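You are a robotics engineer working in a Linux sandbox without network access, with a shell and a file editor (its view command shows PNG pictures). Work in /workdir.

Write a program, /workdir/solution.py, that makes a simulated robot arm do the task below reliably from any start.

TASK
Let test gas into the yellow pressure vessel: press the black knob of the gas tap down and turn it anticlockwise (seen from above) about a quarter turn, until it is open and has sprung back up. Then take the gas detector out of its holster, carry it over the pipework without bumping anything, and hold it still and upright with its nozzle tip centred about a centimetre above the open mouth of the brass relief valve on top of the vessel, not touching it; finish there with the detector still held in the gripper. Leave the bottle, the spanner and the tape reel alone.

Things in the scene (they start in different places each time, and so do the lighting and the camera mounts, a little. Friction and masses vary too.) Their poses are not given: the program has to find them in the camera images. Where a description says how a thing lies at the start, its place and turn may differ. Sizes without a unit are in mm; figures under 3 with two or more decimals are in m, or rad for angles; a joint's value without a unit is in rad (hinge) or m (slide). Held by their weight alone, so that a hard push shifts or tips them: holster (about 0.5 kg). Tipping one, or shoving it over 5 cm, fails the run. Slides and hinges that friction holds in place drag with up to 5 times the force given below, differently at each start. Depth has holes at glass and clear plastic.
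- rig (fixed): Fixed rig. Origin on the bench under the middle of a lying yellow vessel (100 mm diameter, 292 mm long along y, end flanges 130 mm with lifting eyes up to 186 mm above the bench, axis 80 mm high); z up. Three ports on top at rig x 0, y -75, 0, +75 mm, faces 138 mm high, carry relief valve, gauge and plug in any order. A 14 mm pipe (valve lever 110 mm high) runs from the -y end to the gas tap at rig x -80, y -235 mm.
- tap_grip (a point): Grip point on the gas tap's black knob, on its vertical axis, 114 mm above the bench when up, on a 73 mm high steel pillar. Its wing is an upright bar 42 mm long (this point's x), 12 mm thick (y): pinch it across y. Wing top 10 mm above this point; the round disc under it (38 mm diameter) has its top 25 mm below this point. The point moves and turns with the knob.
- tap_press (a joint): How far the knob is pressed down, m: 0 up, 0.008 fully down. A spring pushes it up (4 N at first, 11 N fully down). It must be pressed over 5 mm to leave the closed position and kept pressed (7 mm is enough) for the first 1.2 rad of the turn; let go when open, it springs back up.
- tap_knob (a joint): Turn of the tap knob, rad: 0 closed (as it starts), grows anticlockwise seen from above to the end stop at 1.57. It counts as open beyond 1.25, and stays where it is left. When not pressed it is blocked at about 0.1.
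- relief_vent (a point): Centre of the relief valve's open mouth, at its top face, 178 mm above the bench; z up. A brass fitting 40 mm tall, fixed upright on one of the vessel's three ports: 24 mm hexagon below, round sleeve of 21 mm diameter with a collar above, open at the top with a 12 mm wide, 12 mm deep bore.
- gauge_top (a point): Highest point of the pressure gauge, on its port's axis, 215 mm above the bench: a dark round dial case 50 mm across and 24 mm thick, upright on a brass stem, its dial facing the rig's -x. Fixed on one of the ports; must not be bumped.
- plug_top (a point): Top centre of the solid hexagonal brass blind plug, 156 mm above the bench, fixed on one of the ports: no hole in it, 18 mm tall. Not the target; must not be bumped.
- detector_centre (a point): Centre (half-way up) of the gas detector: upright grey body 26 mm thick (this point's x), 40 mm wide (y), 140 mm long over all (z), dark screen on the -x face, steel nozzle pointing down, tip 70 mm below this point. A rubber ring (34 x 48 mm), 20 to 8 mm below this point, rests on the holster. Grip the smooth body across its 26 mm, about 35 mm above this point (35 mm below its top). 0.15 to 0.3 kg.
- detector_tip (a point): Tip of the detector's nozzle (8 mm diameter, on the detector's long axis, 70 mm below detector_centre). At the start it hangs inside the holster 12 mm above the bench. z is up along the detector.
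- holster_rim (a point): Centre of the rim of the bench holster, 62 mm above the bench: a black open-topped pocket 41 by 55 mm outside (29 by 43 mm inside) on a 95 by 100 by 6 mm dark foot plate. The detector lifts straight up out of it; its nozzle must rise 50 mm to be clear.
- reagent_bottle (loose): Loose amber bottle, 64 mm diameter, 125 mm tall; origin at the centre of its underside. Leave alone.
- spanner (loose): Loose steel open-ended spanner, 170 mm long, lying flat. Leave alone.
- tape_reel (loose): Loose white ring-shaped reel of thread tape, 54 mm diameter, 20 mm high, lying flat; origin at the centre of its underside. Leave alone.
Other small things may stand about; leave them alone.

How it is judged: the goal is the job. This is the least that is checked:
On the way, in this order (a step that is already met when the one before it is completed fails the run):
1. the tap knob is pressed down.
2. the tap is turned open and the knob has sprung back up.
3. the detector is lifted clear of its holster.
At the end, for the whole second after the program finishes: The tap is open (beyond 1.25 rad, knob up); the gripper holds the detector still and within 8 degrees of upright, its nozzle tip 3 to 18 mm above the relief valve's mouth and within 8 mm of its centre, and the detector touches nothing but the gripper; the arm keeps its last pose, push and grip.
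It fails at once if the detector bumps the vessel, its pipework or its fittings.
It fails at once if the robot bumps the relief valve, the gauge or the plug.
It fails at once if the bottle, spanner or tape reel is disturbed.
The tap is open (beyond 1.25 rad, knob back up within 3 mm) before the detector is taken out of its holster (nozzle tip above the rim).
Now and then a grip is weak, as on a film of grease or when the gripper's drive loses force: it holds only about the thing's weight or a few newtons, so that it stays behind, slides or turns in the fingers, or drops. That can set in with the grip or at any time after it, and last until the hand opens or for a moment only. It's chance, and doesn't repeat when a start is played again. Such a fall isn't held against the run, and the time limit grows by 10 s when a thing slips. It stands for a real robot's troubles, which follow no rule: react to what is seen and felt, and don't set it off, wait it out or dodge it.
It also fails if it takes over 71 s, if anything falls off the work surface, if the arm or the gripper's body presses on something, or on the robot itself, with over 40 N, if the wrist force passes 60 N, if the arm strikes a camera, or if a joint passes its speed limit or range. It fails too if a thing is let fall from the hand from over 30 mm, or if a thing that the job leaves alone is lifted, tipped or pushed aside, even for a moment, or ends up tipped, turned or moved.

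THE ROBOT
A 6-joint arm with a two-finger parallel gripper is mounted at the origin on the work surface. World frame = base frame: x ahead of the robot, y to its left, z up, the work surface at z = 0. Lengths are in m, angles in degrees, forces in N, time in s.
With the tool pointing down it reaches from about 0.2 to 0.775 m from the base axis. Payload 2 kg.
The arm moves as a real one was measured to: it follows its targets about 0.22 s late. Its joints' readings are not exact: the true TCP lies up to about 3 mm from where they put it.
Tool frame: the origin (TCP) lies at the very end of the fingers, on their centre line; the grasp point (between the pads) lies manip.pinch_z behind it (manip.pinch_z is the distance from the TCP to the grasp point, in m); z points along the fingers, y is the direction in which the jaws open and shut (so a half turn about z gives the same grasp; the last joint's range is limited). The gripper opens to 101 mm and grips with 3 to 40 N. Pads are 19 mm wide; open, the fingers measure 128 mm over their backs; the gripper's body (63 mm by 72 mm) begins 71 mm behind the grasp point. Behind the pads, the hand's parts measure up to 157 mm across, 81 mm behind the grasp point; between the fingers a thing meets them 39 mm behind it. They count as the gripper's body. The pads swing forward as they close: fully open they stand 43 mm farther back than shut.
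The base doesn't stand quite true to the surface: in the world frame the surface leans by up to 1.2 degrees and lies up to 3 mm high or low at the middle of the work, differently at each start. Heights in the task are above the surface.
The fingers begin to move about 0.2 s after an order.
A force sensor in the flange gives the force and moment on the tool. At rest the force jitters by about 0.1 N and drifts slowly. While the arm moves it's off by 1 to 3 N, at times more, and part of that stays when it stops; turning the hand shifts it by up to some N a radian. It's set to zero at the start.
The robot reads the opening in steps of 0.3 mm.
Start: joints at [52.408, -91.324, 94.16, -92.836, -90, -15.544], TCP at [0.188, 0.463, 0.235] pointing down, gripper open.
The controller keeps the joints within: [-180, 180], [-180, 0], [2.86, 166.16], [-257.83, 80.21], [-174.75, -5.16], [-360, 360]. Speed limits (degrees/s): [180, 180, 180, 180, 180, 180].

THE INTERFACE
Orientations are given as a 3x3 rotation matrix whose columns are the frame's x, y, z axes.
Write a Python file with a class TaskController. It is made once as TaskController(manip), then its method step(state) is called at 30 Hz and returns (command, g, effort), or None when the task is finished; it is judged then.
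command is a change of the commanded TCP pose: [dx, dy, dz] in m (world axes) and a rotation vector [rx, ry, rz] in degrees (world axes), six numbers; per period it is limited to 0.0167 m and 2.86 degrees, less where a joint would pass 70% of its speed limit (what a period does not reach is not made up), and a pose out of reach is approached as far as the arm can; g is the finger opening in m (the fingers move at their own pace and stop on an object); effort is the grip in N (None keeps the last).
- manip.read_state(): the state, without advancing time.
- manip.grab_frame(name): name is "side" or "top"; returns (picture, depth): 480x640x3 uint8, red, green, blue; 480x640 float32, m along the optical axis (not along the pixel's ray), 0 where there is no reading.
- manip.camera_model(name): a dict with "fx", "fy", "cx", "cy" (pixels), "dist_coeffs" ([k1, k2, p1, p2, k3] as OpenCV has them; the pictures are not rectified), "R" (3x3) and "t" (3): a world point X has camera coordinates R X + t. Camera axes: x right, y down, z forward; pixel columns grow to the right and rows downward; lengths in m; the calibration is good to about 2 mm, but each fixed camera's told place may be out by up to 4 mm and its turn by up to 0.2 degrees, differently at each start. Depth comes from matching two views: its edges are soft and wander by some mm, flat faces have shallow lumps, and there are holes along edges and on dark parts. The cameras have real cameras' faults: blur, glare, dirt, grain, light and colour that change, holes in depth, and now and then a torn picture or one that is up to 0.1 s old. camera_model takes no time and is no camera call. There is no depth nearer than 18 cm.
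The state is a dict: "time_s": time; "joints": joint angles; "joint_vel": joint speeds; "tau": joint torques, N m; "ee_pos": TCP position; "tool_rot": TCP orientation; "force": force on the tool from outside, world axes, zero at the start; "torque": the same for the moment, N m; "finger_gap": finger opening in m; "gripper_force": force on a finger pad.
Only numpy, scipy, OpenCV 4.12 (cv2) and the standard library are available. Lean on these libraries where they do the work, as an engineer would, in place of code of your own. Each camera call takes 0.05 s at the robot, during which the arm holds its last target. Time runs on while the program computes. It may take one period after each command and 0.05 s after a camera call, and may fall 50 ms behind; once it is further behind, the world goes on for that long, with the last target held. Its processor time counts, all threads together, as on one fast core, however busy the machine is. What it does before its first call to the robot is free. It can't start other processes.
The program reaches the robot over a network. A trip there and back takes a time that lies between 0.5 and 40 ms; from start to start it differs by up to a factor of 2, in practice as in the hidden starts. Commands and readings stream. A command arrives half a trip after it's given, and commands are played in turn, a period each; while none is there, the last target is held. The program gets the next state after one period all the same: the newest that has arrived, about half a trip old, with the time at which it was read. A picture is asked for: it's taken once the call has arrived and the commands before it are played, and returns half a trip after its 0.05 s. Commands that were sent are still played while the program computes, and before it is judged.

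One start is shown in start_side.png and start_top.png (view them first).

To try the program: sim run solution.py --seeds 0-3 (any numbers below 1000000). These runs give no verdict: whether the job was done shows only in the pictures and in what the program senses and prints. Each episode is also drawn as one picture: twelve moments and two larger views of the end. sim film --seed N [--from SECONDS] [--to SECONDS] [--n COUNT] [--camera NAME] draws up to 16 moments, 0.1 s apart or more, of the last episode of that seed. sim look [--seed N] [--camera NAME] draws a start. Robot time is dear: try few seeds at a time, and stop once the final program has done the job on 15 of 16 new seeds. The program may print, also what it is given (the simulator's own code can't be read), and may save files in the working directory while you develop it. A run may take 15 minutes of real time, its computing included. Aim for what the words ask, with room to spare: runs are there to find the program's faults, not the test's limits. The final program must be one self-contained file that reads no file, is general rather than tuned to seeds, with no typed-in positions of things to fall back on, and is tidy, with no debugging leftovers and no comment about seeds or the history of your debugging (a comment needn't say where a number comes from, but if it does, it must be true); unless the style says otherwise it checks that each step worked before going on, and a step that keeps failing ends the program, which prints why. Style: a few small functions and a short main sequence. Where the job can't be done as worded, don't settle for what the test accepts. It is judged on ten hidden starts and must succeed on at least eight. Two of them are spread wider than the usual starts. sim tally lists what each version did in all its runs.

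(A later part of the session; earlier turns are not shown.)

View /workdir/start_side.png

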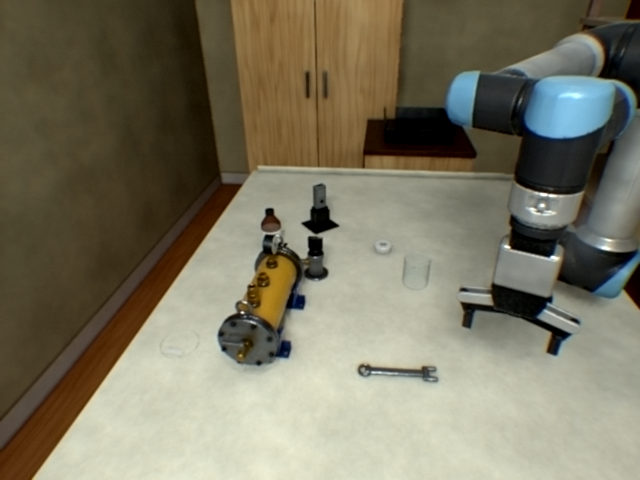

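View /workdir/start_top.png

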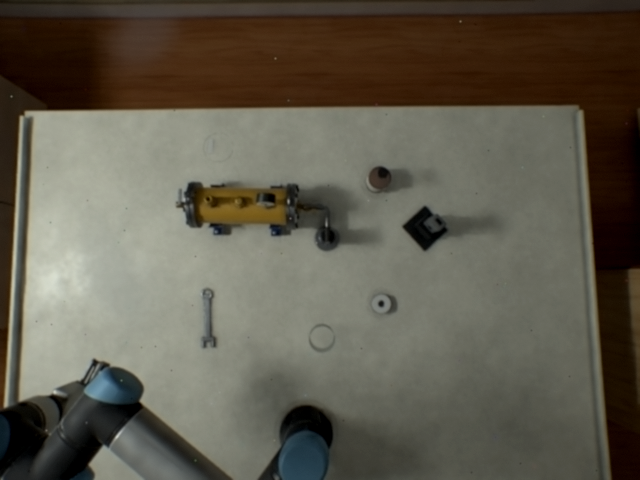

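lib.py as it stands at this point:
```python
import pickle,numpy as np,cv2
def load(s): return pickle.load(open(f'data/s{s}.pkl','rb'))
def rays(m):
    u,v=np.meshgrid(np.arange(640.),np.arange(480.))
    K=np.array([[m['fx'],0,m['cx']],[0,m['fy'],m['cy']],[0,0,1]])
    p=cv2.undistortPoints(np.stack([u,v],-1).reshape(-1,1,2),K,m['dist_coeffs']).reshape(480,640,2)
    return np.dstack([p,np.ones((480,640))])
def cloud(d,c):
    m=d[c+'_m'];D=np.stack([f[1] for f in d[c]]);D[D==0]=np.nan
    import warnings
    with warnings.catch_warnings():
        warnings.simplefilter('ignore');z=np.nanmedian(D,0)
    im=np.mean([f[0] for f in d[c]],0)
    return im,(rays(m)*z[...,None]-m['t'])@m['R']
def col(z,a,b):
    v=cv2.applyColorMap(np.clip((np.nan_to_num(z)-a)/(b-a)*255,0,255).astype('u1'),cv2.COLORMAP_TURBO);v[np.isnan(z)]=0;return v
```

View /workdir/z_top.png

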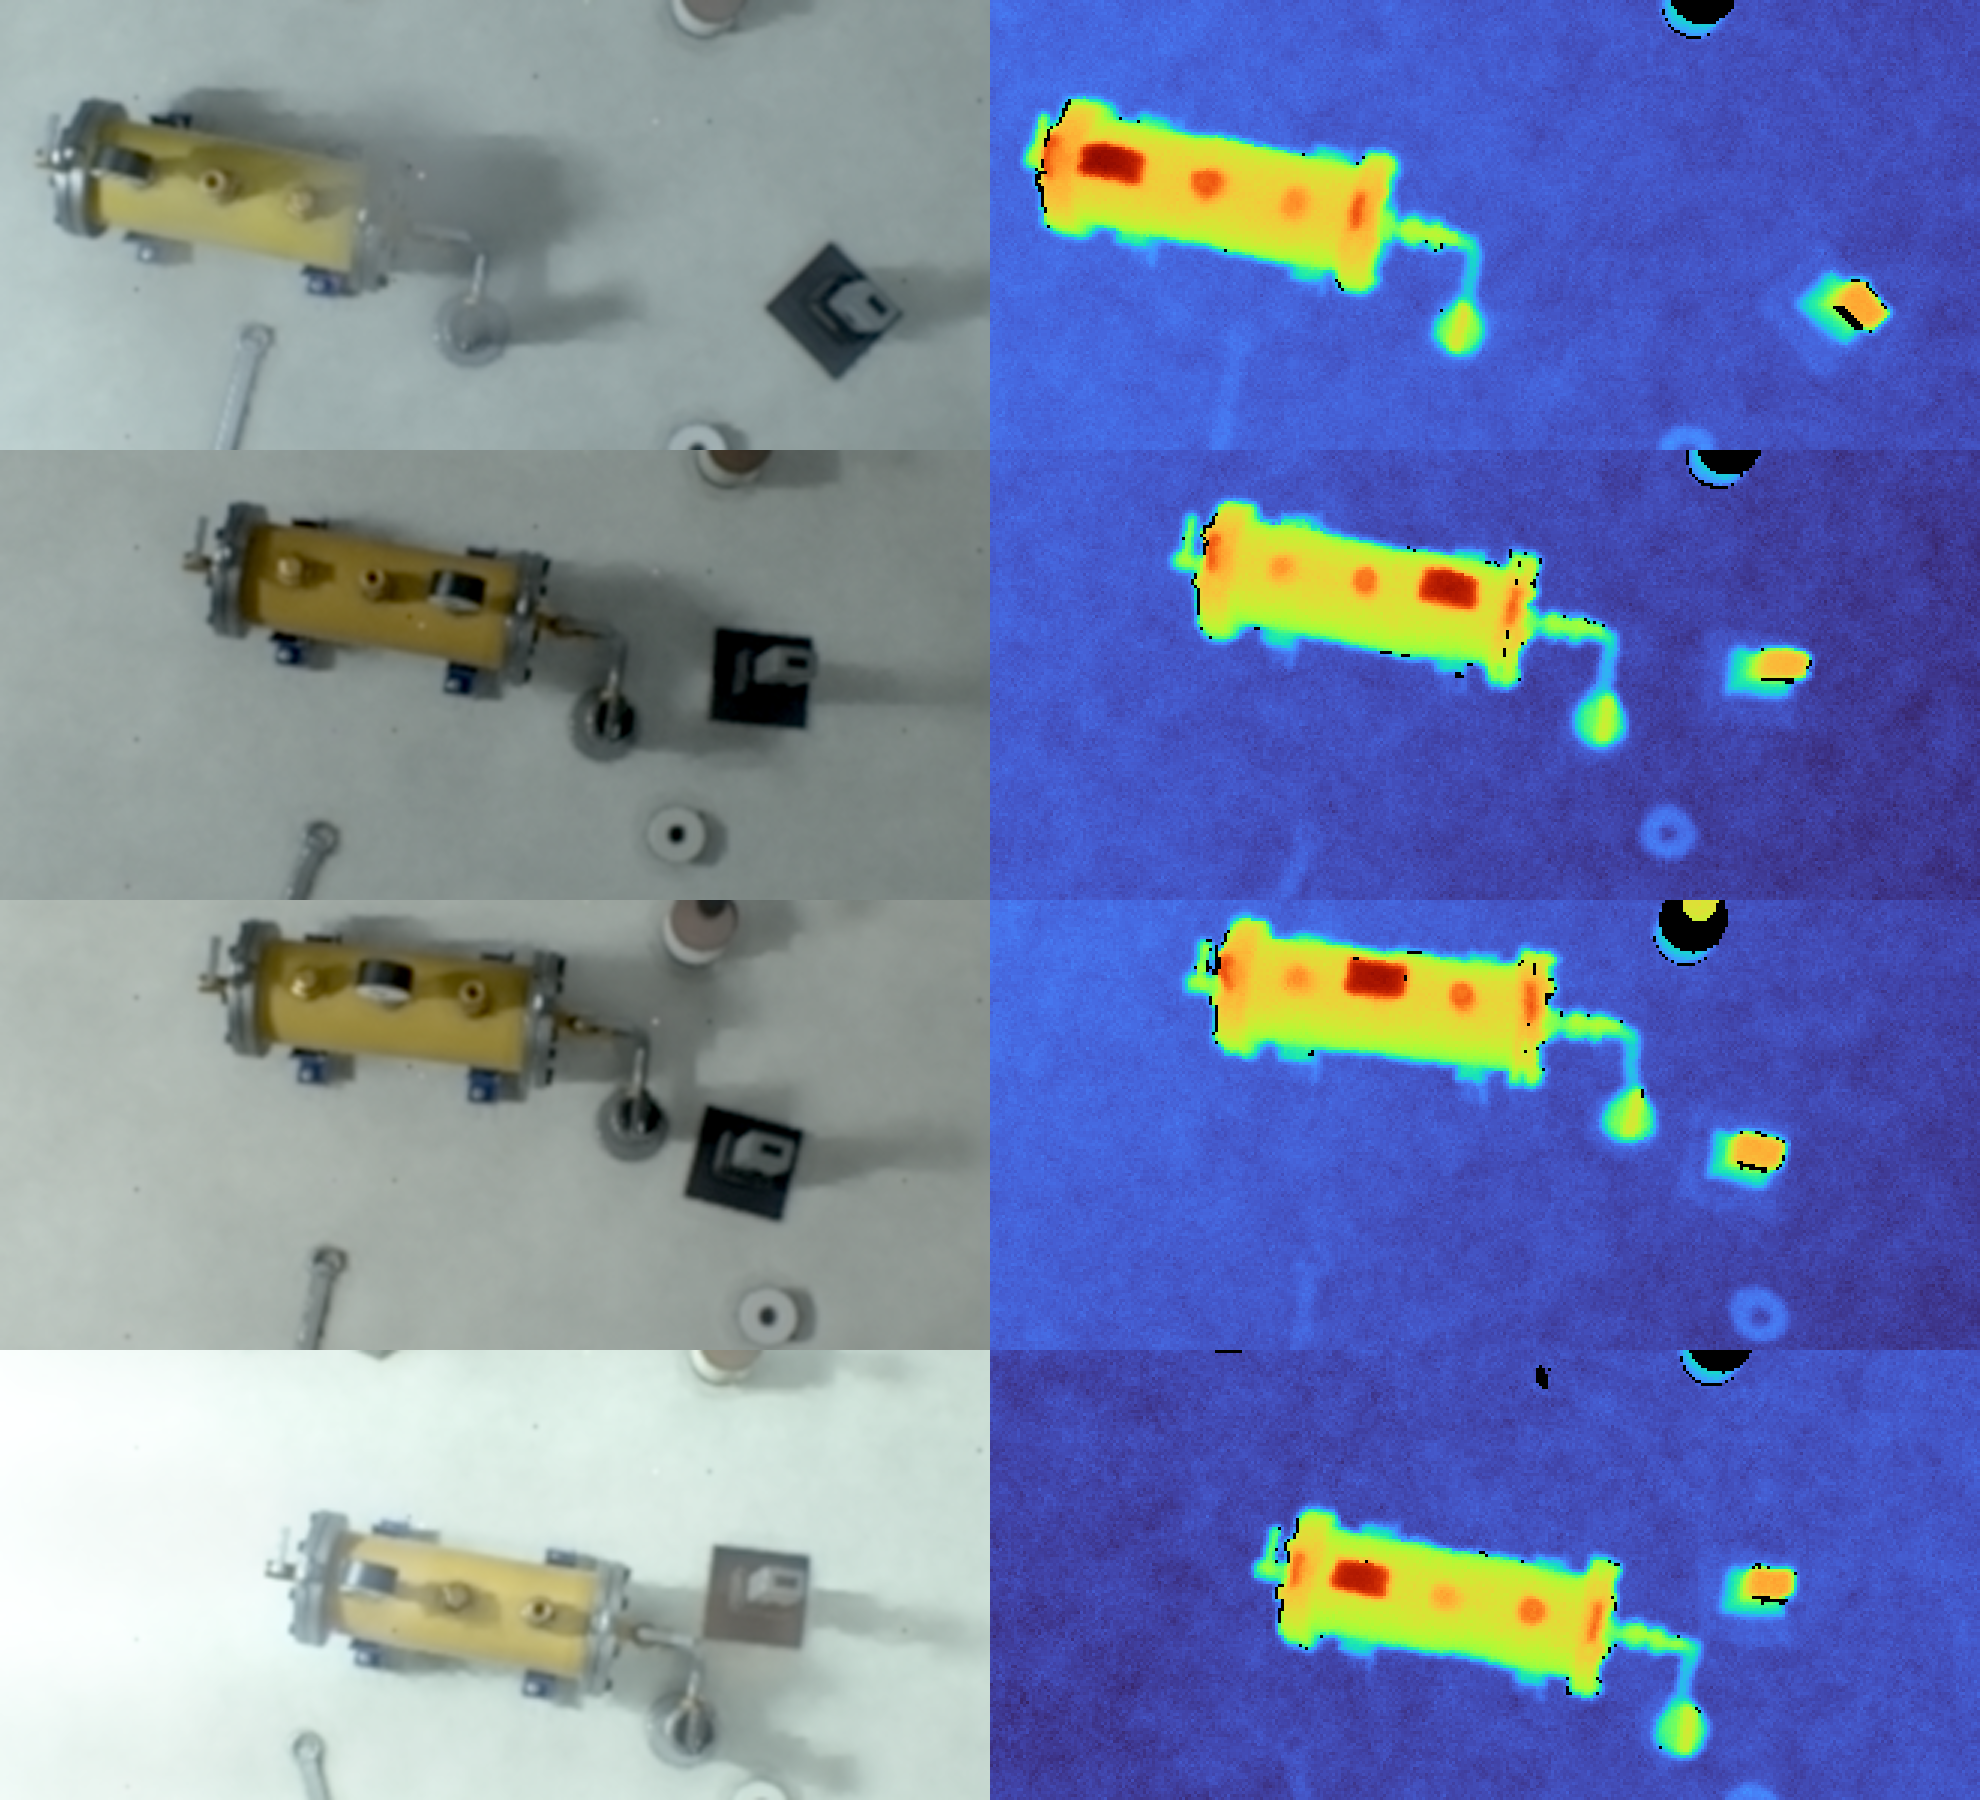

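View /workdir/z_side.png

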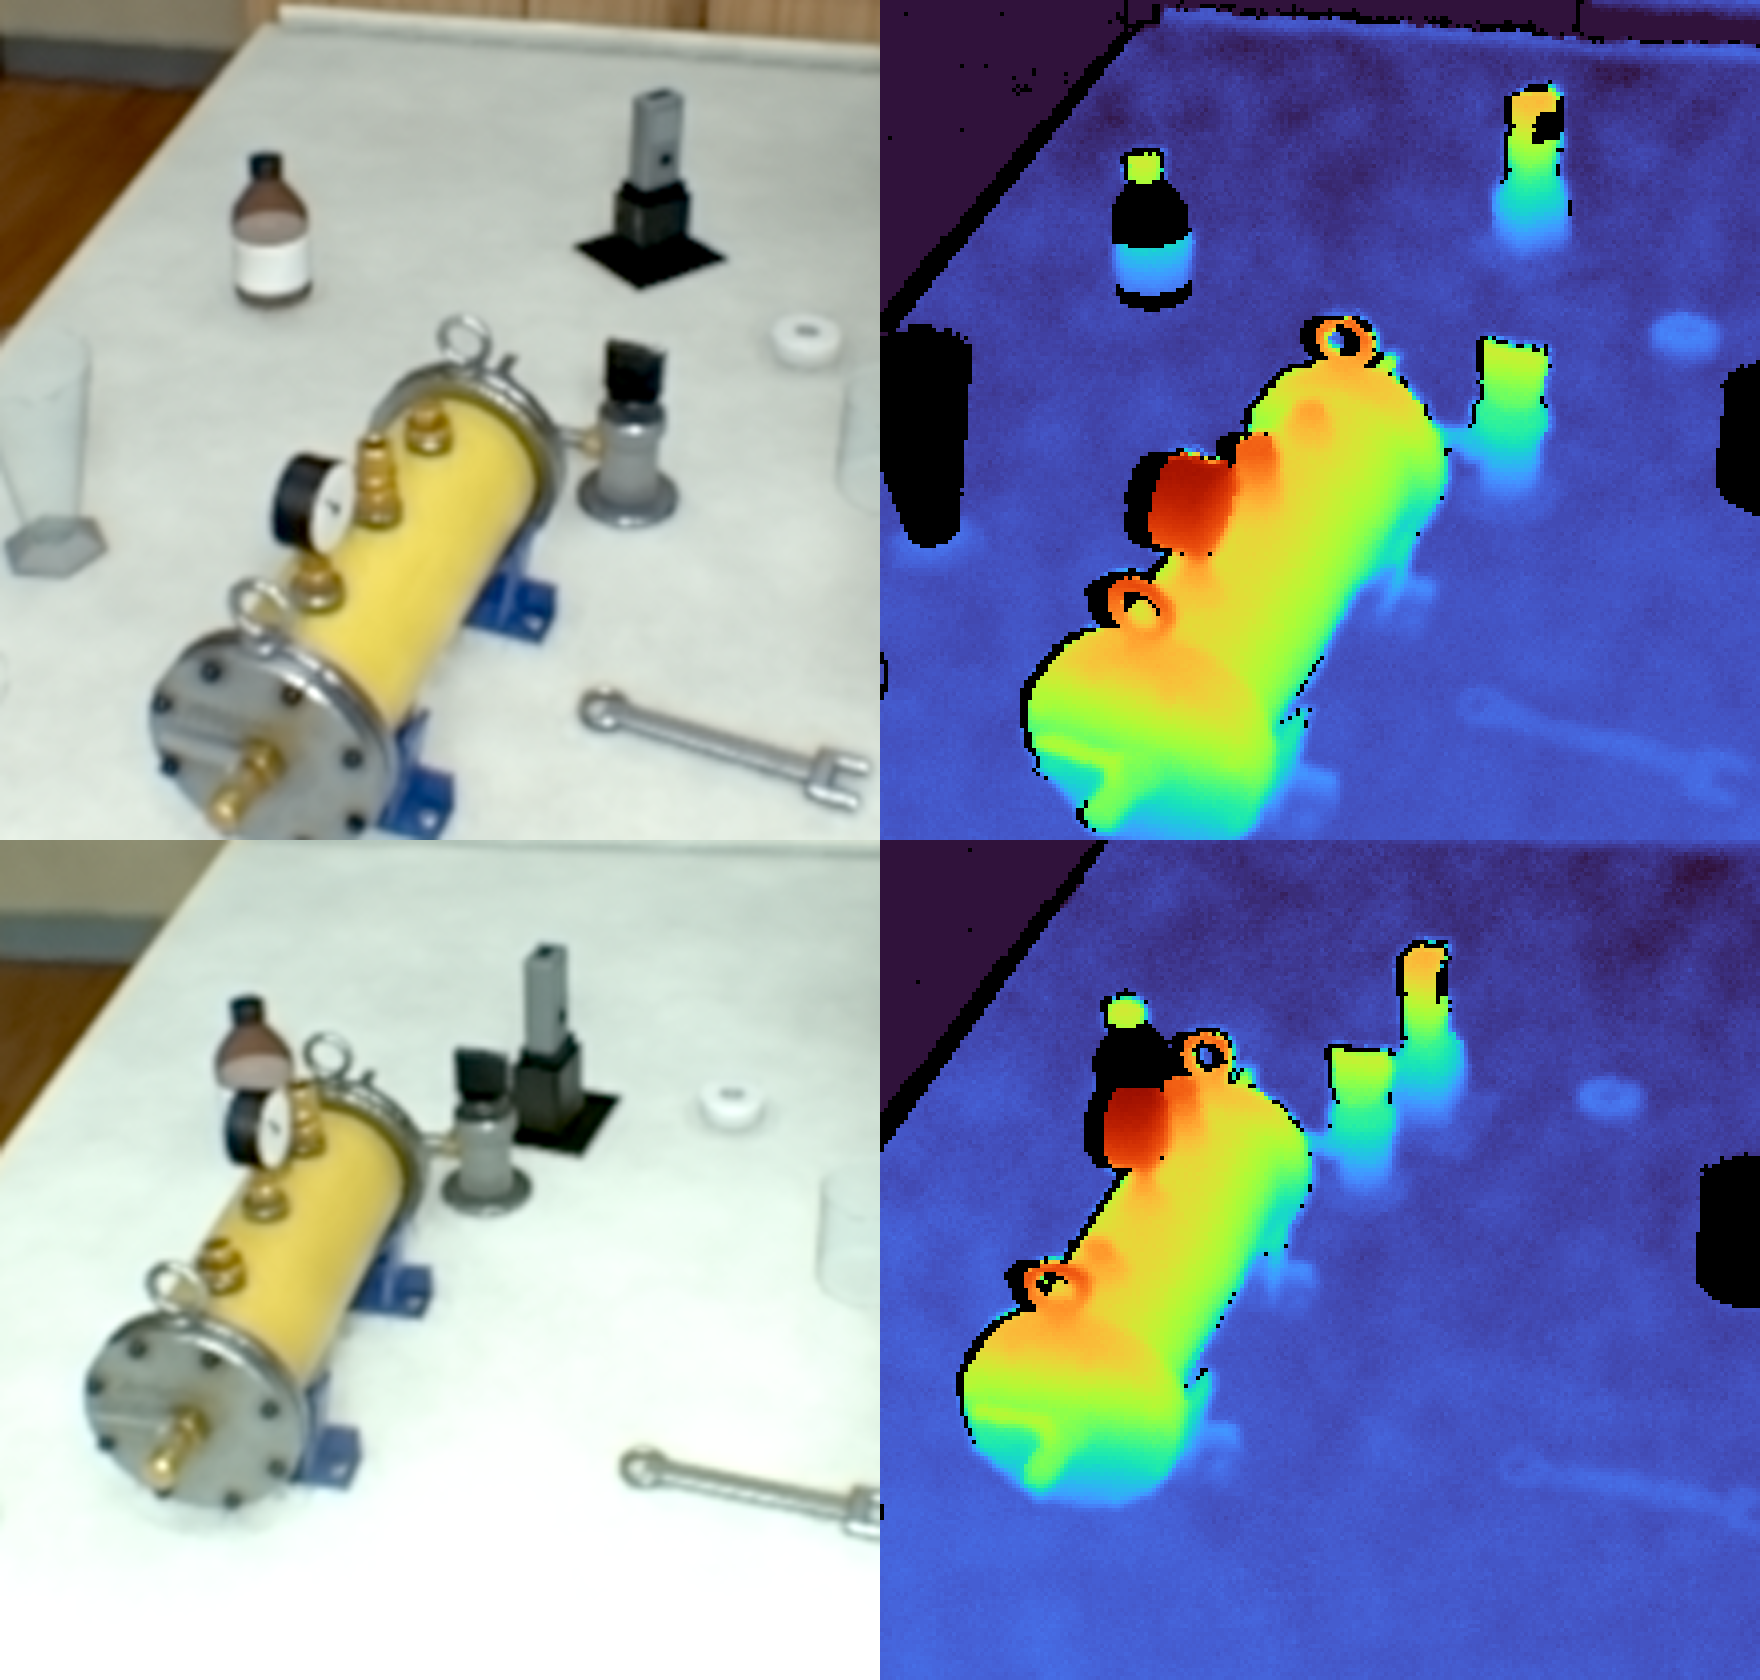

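```bash
cd /workdir; cat > v3.py <<'E'
from lib import *
def plane(P):
    p=P[::4,::4].reshape(-1,3);p=p[np.isfinite(p[:,2])]
    p=p[(p[:,0]>.2)&(p[:,0]<.8)&(abs(p[:,1]+.1)<.5)&(abs(p[:,2])<.03)]
    A=np.c_[p[:,:2],np.ones(len(p))];k=np.ones(len(p),bool)
    for tol in(.012,.006,.004,.004):
        c=np.linalg.lstsq(A[k],p[k,2],rcond=None)[0];k=abs(A@c-p[:,2])<tol
    return c,np.std((A@c-p[:,2])[k])
if __name__=='__main__':
  ims=[]
  for s in range(16):
    d=load(s);o=[];r=[]
    for c in('top','side'):
        im,P=cloud(d,c);pl,sd=plane(P)
        o+=[np.degrees(pl[:2]).round(2),round(1e3*(pl@[.5,-.1,1]),1),round(sd*1e3,1)]
        r.append(col(P[...,2]-P[...,0]*pl[0]-P[...,1]*pl[1]-pl[2],-.008,.008))
    print(s,*o)
    if s<3: ims.append(np.hstack(r))
  cv2.imwrite('t.png',np.vstack(ims))
E
python3 v3.py
```

View /workdir/t.png

```text
0 [-0.01  0.73] 4.8 1.8 [-0.21  0.71] -0.6 1.5
1 [-1.03  0.16] -2.1 1.8 [-1.08 -0.11] 0.1 1.6
2 [0.34 0.79] -1.6 1.8 [0.34 0.85] -5.3 1.5
3 [1.14 0.23] -0.3 1.8 [1.15 0.18] 0.5 1.5
4 [-0.77 -0.21] 3.2 1.8 [-0.78 -0.11] -0.9 1.5
5 [-0.06  1.01] -1.8 1.8 [-0.09  1.03] -1.9 1.5
6 [-0.86  0.02] -0.4 1.8 [-0.7   0.17] 4.5 1.5
7 [0.69 0.89] 1.1 1.8 [0.51 0.87] 0.0 1.5
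8 [-0.4  -0.06] -5.5 1.8 [-0.54 -0.22] 1.5 1.6
9 [-0.76 -0.42] 1.6 1.8 [-0.91 -0.23] -10.7 1.5
10 [-0.85  0.59] -1.1 1.8 [-0.9   0.58] -1.7 1.6
11 [ 0.26 -0.4 ] 0.5 1.9 [ 0.35 -0.29] -1.9 1.5
12 [ 0.8  -0.45] 1.2 1.8 [ 0.67 -0.65] 3.0 1.5
13 [-0.61  0.27] 0.6 1.8 [-0.93  0.34] 2.7 1.6
14 [ 0.5  -0.46] -0.9 1.8 [ 0.58 -0.53] 2.2 1.5
15 [0.03 0.95] 0.5 1.8 [0.15 0.83] -5.2 1.5
```

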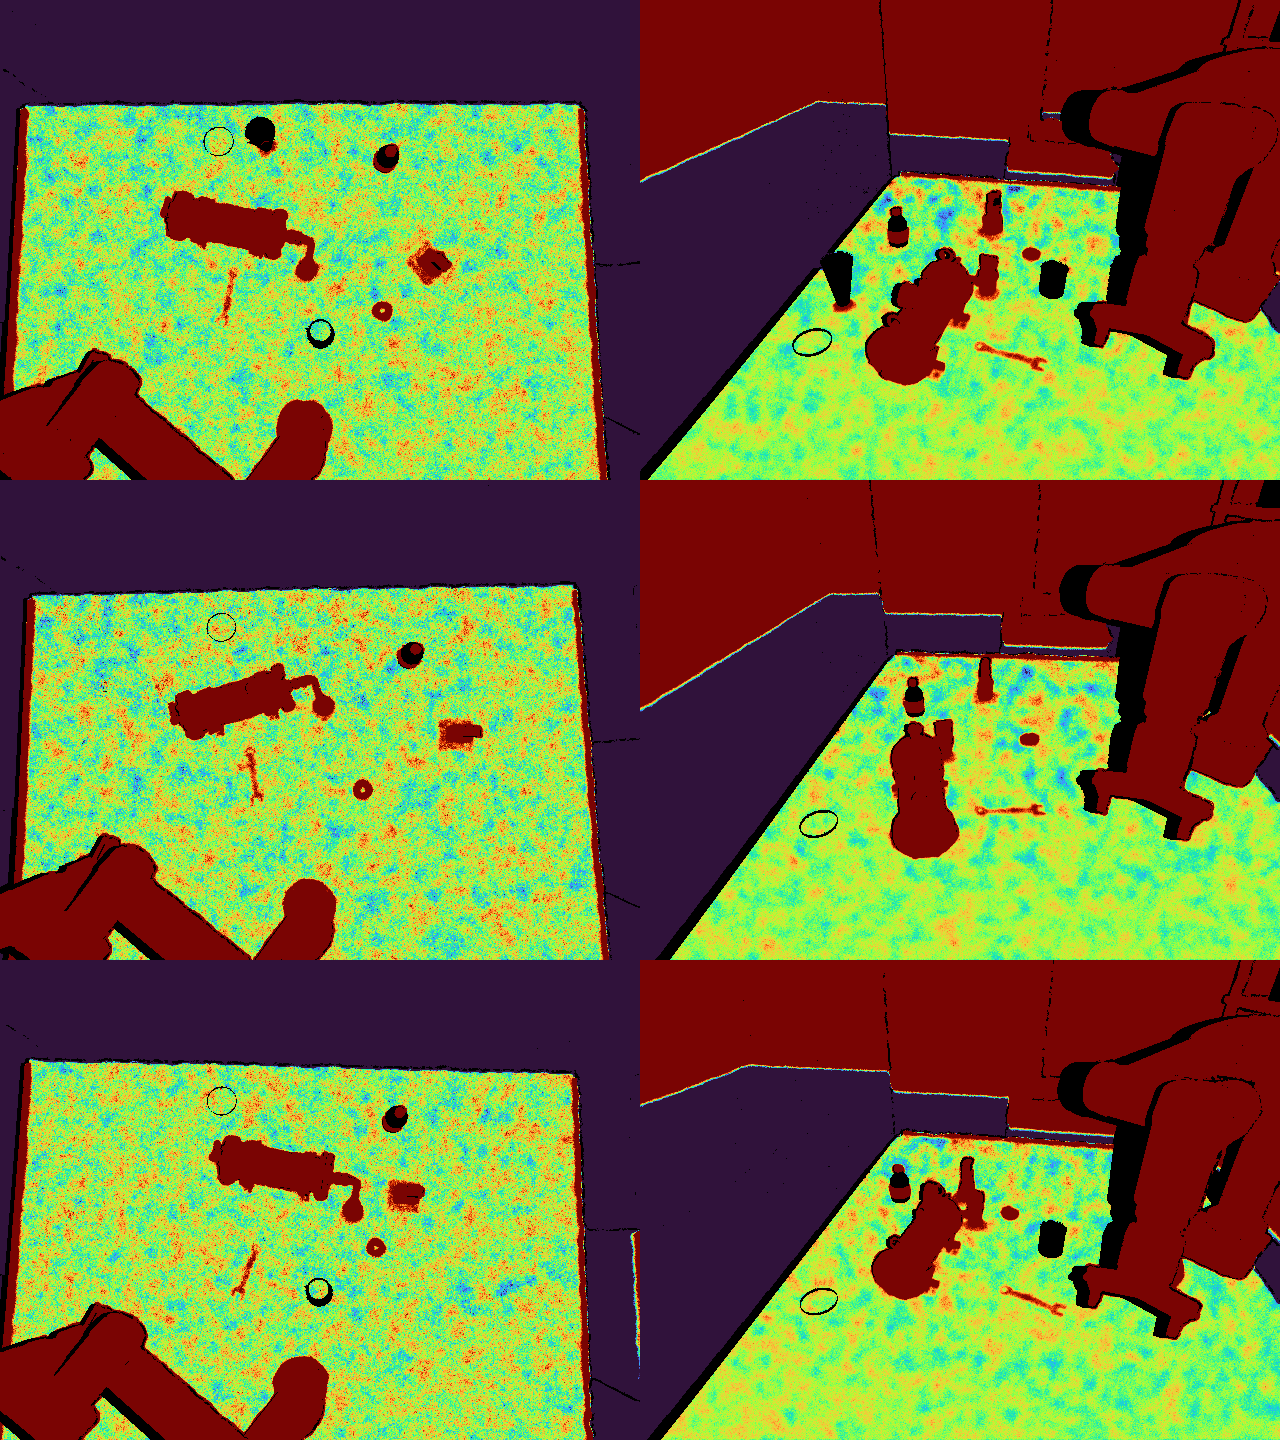

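```bash
cd /workdir; cat > perc.py <<'E'
import cv2
import numpy as np
from scipy import ndimage
from scipy.optimize import least_squares
from scipy.spatial.transform import Rotation

# Rig, in its own frame (m).
PORTS_Y = np.array([-0.075, 0.0, 0.075])
TAP_XY = np.array([-0.080, -0.235])
WING_TOP, GAUGE_TOP, VENT_TOP, PLUG_TOP = 0.124, 0.215, 0.178, 0.156
DETECTOR_TOP = 0.152

class Failure(Exception):
    """A step that cannot be completed."""

def turn2(angle):
    return np.array([[np.cos(angle), -np.sin(angle)], [np.sin(angle), np.cos(angle)]])

class Camera:
    def __init__(self, manip, name):
        self.manip, self.name = manip, name
        model = manip.camera_model(name)
        self.K = np.array([[model["fx"], 0, model["cx"]], [0, model["fy"], model["cy"]], [0, 0, 1]])
        self.dist = np.asarray(model["dist_coeffs"], float)
        self.R = np.asarray(model["R"], float)
        self.origin = -self.R.T @ model["t"]
        pixels = np.mgrid[:480, :640][::-1].reshape(2, -1).T.astype(np.float32)
        flat = cv2.undistortPoints(pixels[:, None], self.K, self.dist).reshape(480, 640, 2)
        self.rays = np.dstack([flat, np.ones((480, 640))]) @ self.R

    def look(self, count):
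        pictures, depths = zip(*(self.manip.grab_frame(self.name) for _ in range(count)))
        depths = np.sort(np.where(np.array(depths) > 0, depths, np.inf), axis=0)
        valid = np.isfinite(depths).sum(axis=0)
        depth = np.take_along_axis(depths, (valid // 2)[None], axis=0)[0]
        depth[valid == 0] = np.nan
        grey = np.median([cv2.cvtColor(p, cv2.COLOR_RGB2GRAY) for p in pictures], axis=0)
        return grey, self.origin + self.rays * depth[..., None]

    def rebase(self, rot, shift):
        self.R, self.origin, self.rays = self.R @ rot, (self.origin - shift) @ rot, self.rays @ rot

    def project(self, points):
        local = (points - self.origin) @ self.R.T
        pixels = cv2.projectPoints(local.reshape(-1, 3), np.zeros(3), np.zeros(3), self.K, self.dist)[0]
        return pixels.reshape(points.shape[:-1] + (2,))

    def on_level(self, mask, height):
        rays = self.rays[mask]
        return self.origin[:2] + rays[:, :2] * (height - self.origin[2]) / rays[:, 2:]

def fit_bench(cloud):
    p = cloud[::4, ::4].reshape(-1, 3)
    p = p[(np.abs(p[:, 2]) < 0.03) & (np.hypot(p[:, 0], p[:, 1]) < 0.85) & (p[:, 0] > 0.15)]
    basis = np.c_[p[:, :2], np.ones(len(p))]
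    keep = np.ones(len(p), bool)
    for tolerance in (0.012, 0.006, 0.004, 0.004):
        plane = np.linalg.lstsq(basis[keep], p[keep, 2], rcond=None)[0]
        keep = np.abs(basis @ plane - p[:, 2]) < tolerance
    return Rotation.from_rotvec([plane[1], -plane[0], 0]).as_matrix(), np.array([0, 0, plane[2]])

def match_rig(cloud):
    cell, corner, half = 0.006, np.array([-0.1, -1.0]), 52
    p = cloud[(cloud[..., 2] > 0.07) & (cloud[..., 2] < 0.23)]
    plan = np.histogram2d(*((p[:, :2] - corner) / cell).T, bins=(np.arange(215), np.arange(335)))[0]
    plan = (plan > 0).astype(np.float32)
    grid = np.mgrid[-half:half + 1, -half:half + 1].transpose(1, 2, 0) * cell
    best = (0, None, None)
    for yaw in np.radians(np.arange(-180, 180, 4)):
        local = grid @ turn2(yaw)
        x, y = np.abs(local).transpose(2, 0, 1)
        shape = np.where((x < 0.05) & (y < 0.16), 1.0, -1.0 * ((x < 0.1) & (y < 0.2)))
        shape[np.linalg.norm(local - TAP_XY, axis=2) < 0.02] = 3.0
        scores = cv2.matchTemplate(plan, shape.astype(np.float32), cv2.TM_CCORR)
        _, score, _, (col, row) = cv2.minMaxLoc(scores)
        score /= shape[shape > 0].sum()
        if score > best[0]:
            best = (score, corner + (np.array([row, col]) + half + 0.5) * cell, yaw)
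    if best[0] < 0.5:
        raise Failure("the rig is not in view")
    return best[1:]

def near(cloud, xy, radius):
    return np.hypot(cloud[..., 0] - xy[0], cloud[..., 1] - xy[1]) < radius

def top_centre(camera, cloud, xy, radius, band, level):
    around = near(cloud, xy, radius)
    heights = cloud[around][:, 2]
    peak = np.sort(heights)[-8:].mean()
    weights = np.clip((heights - peak + band) / (band / 2), 0, 1)
    return np.average(camera.on_level(around, level), axis=0, weights=weights)

def find_rig(camera, cloud):
    centre, yaw = match_rig(cloud)
    for _ in range(2):
        ports = centre + np.outer(PORTS_Y, turn2(yaw)[:, 1])
        heights = [np.sort(cloud[near(cloud, port, 0.02)][:, 2])[-12:].mean() for port in ports]
        plug, vent, gauge = np.argsort(heights)
        model = np.array([[0, PORTS_Y[plug]], [0, PORTS_Y[vent]], [0, PORTS_Y[gauge]], TAP_XY])
        guess = centre + model @ turn2(yaw).T
        seen = np.array([top_centre(camera, cloud, guess[0], 0.022, 0.013, PLUG_TOP - 0.004),
                         top_centre(camera, cloud, guess[1], 0.022, 0.022, VENT_TOP - 0.008),
                         top_centre(camera, cloud, guess[2], 0.040, 0.045, GAUGE_TOP - 0.018),
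                         top_centre(camera, cloud, guess[3], 0.032, 0.022, WING_TOP - 0.006)])
        fit = least_squares(lambda q: (q[:2] + model @ turn2(q[2]).T - seen).ravel(), [*centre, yaw])
        centre, yaw = fit.x[:2], fit.x[2]
    return centre, yaw, PORTS_Y[vent], np.array(heights), (fit.fun.reshape(-1,2)@turn2(yaw))
E
cat > t1.py <<'E'
from lib import load,col
from perc import *
import time
class M:
    def __init__(s,d): s.d=d;s.i=0
    def camera_model(s,n): return s.d[n+'_m']
    def grab_frame(s,n): s.i+=1;return s.d[n][s.i%5]
np.set_printoptions(precision=1,suppress=True,linewidth=200)
if __name__=='__main__':
  acc=[];tap=[]
  for s in range(16):
    cam=Camera(M(load(s)),'top');t=time.process_time();g,P=cam.look(5)
    R,o=fit_bench(P);cam.rebase(R,o);P=(P-o)@R
    c,y,v,h,res=find_rig(cam,P)
    print(s,c*1e3,round(np.degrees(y),1),v,np.sort(h)*1e3,res.ravel()*1e3,round(time.process_time()-t,2))
    G=np.mgrid[.1:-.14:-.001,.22:-.3:-.001].transpose(1,2,0)
    px=cam.project(np.dstack([c+G@turn2(y).T,np.full(G.shape[:2],.12)])).astype('f4')
    a=cv2.remap(P[...,2].astype('f4'),px,None,cv2.INTER_LINEAR);acc.append(a)
    b=cv2.remap(g.astype('f4'),px,None,cv2.INTER_CUBIC)[140:220,415:495]
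    tap.append(np.vstack([col(a[140:220,415:495],.06,.13),cv2.cvtColor(cv2.normalize(b,None,0,255,cv2.NORM_MINMAX).astype('u1'),cv2.COLOR_GRAY2BGR)]))
  T=np.vstack([np.hstack(tap[:8]),np.hstack(tap[8:])]);A=col(np.nanmean(acc,0),0,.22)
  cv2.imwrite('t.png',cv2.resize(np.vstack([T,np.pad(A,((0,0),(0,640-A.shape[1]),(0,0)))]),None,fx=2,fy=2))
E
OMP_NUM_THREADS=1 python3 t1.py
```

View /workdir/t.png

```text
0 [571.9 205.6] -11.1 0.0 [155.3 172.8 214.3] [ 0.9 -0.3 -0.3  0.9 -0.1 -0.2 -0.4 -0.4] 1.23
1 [583.  202.7] 15.9 0.075 [153.6 173.4 215.6] [ 1.1  0.5  0.6  1.5 -2.2 -1.   0.5 -1. ] 0.41
2 [619.6  77.5] -9.3 0.0 [156.7 170.7 215.8] [-0.3 -1.3  1.5  1.3 -1.3  0.7  0.1 -0.8] 0.42
3 [538.8 167.2] 5.5 -0.075 [154.9 172.3 215.1] [ 0.9  1.5 -0.7  0.8 -0.3 -0.8  0.  -1.4] 0.39
4 [669.   29.5] -9.3 0.075 [156.4 171.7 214.2] [ 0.1 -1.4  0.6  1.9 -1.3 -0.3  0.5 -0.2] 0.36
5 [542.9  61.1] -3.5 0.0 [156.  173.2 216.9] [-0.8 -0.5  0.3  1.4  0.5  0.1  0.1 -1.1] 0.72
6 [680.2  14. ] -0.6 0.0 [154.8 171.8 214.2] [-0.4  0.1  1.2  1.7 -0.2 -0.5 -0.5 -1.3] 0.44
7 [649.2  87.1] -5.4 -0.075 [156.  171.8 214. ] [-0.9  0.4  1.1 -1.5  0.2  0.4 -0.4  0.7] 0.37
8 [543.3 197.3] 11.3 0.0 [155.5 174.  215.4] [-0.1 -1.2  0.6  1.1 -1.1 -0.5  0.5  0.7] 0.48
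9 [536.4 179.3] 11.0 0.075 [154.3 170.  214.4] [ 1.6  0.5  0.1  0.4 -0.7  0.4 -0.9 -1.3] 0.43
10 [635.   73.3] -7.7 0.0 [155.2 172.1 216.2] [ 0.  -0.2  1.2  0.9 -1.8 -0.5  0.5 -0.2] 0.72
11 [515.1  22.8] -10.1 -0.075 [155.6 171.2 214. ] [ 0.3 -1.7  1.   1.5 -0.2  2.3 -1.1 -2.1] 0.51
12 [623.  218.7] -6.1 0.075 [154.  170.2 214. ] [ 0.9  0.7  0.1  0.3 -0.7  0.8 -0.3 -1.7] 0.62
13 [556.9 189.6] -4.0 0.075 [154.2 172.7 215. ] [ 0.4 -1.8 -1.   2.2  1.2 -0.1 -0.5 -0.3] 0.4
14 [552.3 162.2] 13.4 0.0 [157.2 171.5 218.1] [-1.4 -0.2  3.1  1.4 -1.3 -0.3 -0.4 -0.9] 0.39
15 [576.1 293.5] -10.1 0.0 [154.1 172.1 213. ] [-0.6 -2.6  1.   0.4 -0.6  1.8  0.2  0.5] 0.38
/workdir/t1.py:21: RuntimeWarning: Mean of empty slice
  T=np.vstack([np.hstack(tap[:8]),np.hstack(tap[8:])]);A=col(np.nanmean(acc,0),0,.22)
```

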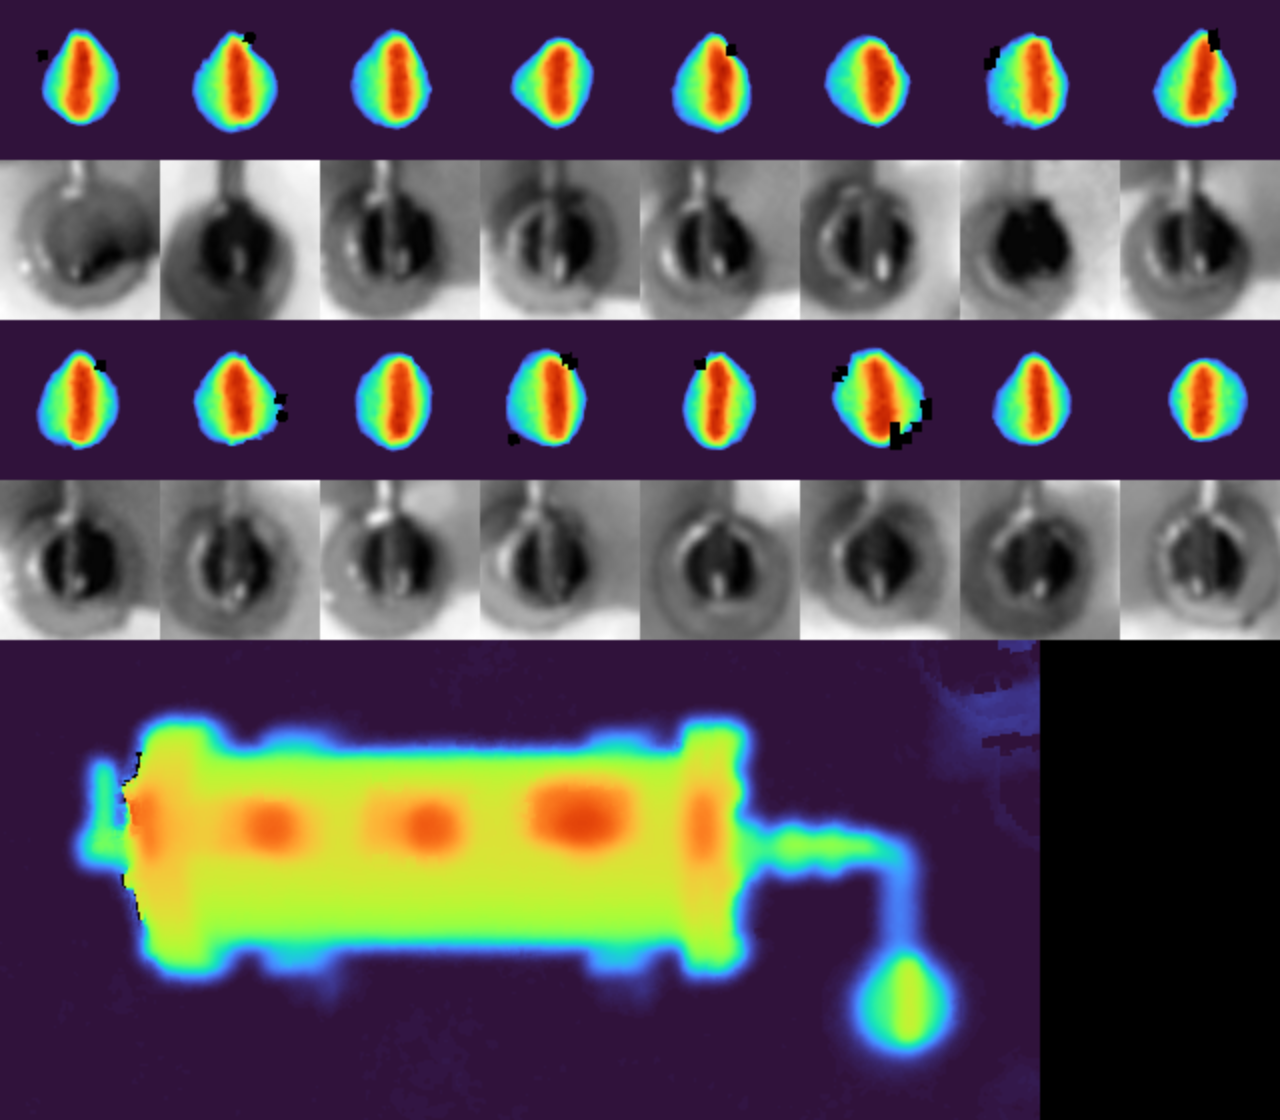

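```bash
cd /workdir; cat >> perc.py <<'E'

def long_axis(points):
    """Direction (rad) in which a set of plan points is longest."""
    x, y = np.linalg.eigh(np.cov(points.T))[1][:, 1]
    return np.arctan2(y, x)

def fit_foot_plate(camera, grey, xy, yaw):
    along = np.linspace(-0.04, 0.04, 15)
    sides = np.concatenate([np.c_[np.full(15, 1.0), along / 0.05] @ turn2(k * np.pi / 2) for k in range(4)])
    normals = np.trunc(sides * 1.001)
    outline = sides * [0.0475, 0.05]
    shade = ndimage.gaussian_filter(np.log(grey + 10.0), 0.7)

    def contrast(q):
        rings = q[:2] / 1000 + np.array([outline + 0.004 * normals, outline - 0.004 * normals]) @ turn2(np.radians(q[2])).T
        u, v = camera.project(np.dstack([rings, np.full((2, 60), 0.005)])).transpose(2, 0, 1)
        outside, inside = ndimage.map_coordinates(shade, [v, u], order=1)
        return np.mean(outside - inside)

    from scipy.optimize import minimize
    starts = [np.r_[xy * 1000, np.degrees(yaw) + d] for d in range(-30, 31, 4)]
    start = max(starts, key=contrast)
    fit = minimize(lambda q: -contrast(q), start, method="Nelder-Mead",
                   options=dict(initial_simplex=start + 2 * np.eye(4, 3), xatol=0.1, fatol=0.01))
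    return fit.x[:2] / 1000, np.radians(fit.x[2]), -fit.fun

def find_detector(camera, grey, cloud, centre, yaw):
    local = (cloud[..., :2] - centre) @ turn2(yaw)
    on_rig = (np.abs(local[..., 0]) < 0.075) & (np.abs(local[..., 1]) < 0.19)
    labels, count = ndimage.label((cloud[..., 2] > DETECTOR_TOP - 0.016) & ~on_rig)
    found = []
    for label in range(1, count + 1):
        mask = labels == label
        if not 50 < mask.sum() < 400 or abs(np.median(cloud[mask][:, 2]) - DETECTOR_TOP) > 0.01:
            continue
        top = camera.on_level(mask, DETECTOR_TOP - 0.003)
        a=long_axis(top) - np.pi / 2
        found.append((top.mean(0),a,mask.sum(),np.median(cloud[mask][:, 2]),np.sqrt(12*np.linalg.eigvalsh(np.cov(top.T))),*fit_foot_plate(camera, grey, top.mean(0), a)))
    return found
E
cat > t2.py <<'E'
from t1 import *
ims=[]
for s in range(16):
    cam=Camera(M(load(s)),'top');g,P=cam.look(5)
    R,o=fit_bench(P);cam.rebase(R,o);P=(P-o)@R
    c,y,v,h,res=find_rig(cam,P);t=time.process_time()
    for xy,a,n,z,sz,pxy,pa,con in find_detector(cam,g,P,c,y):
        print(s,xy*1e3,(pxy-xy)*1e3,np.degrees([a,pa-a]),n,round(z*1e3),sz*1e3,round(con,2),round(time.process_time()-t,2))
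        G=np.mgrid[.08:-.08:-.0005,.08:-.08:-.0005].transpose(1,2,0)
        px=cam.project(np.dstack([pxy+G@turn2(pa).T,np.full(G.shape[:2],.005)])).astype('f4')
        b=cv2.normalize(cv2.remap(g.astype('f4'),px,None,cv2.INTER_CUBIC),None,0,255,cv2.NORM_MINMAX).astype('u1')
        cv2.rectangle(b,(60,65),(260,255),255);ims.append(b)
cv2.imwrite('t.png',np.vstack([np.hstack(ims[i:i+4]) for i in range(0,16,4)]))
E
OMP_NUM_THREADS=1 python3 t2.py
```

View /workdir/t.png

```text
0 [ 465.9 -357.1] [-0.9 -4.4] [-39.7  -6.5] 116 150 [22.4 34.7] 0.79 0.07
1 [ 482.8 -435.2] [ 0.9 -4.4] [-2.  -3.4] 108 150 [18.4 41.9] 0.92 0.09
2 [ 553.8 -297. ] [ 0.4 -2.8] [ 4.9 -9.7] 107 149 [20.9 36.9] 1.31 0.05
3 [ 556.2 -310.4] [ 0.1 -2.8] [-23.5   3.1] 118 148 [24.4 34.2] 1.05 0.06
4 [ 511.8 -469.5] [ 2.  -6.8] [ 10.9 -14.9] 119 150 [21.2 39.5] 1.12 0.05
5 [ 566.8 -414.4] [ 2.3 -4.3] [ 0.5 -5.8] 111 151 [22.2 35.9] 0.91 0.05
6 [ 359.1 -253.4] [ 0.4 -3.6] [24.9  2. ] 131 150 [24.3 36.4] 0.92 0.05
7 [ 515.2 -246.1] [ 1.  -3.3] [-4.4 -9.5] 128 150 [22.7 37.8] 1.3 0.05
8 [ 563.5 -244.7] [ 1.2 -2.5] [32.2 -4.8] 130 150 [24.9 36.8] 1.36 0.05
9 [ 550.5 -357.1] [ 1.6 -4.8] [-19.7  -6. ] 124 149 [23.7 38. ] 0.84 0.06
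10 [ 372.4 -345.2] [-0.5 -2.6] [19.5 -0.6] 122 150 [21.9 39.1] 0.76 0.05
11 [ 525.2 -264.2] [ 0.1 -5.2] [ 0.6 -8. ] 102 151 [20.8 34.6] 0.53 0.05
12 [ 471.  -316.3] [ 1.5 -3. ] [29.4  4.8] 110 150 [19.8 38.7] 1.05 0.06
13 [ 450.  -341.7] [ 0.3 -3. ] [33.5 -2.2] 106 150 [20.4 36.2] 0.94 0.04
14 [ 475.5 -302.9] [-0.2 -4.6] [46.  -4.6] 113 149 [21.7 36.1] 1.2 0.05
15 [ 466.7 -441.1] [ 0.5 -3.7] [33.3  3.1] 126 149 [24.2 35.9] 0.97 0.05
```

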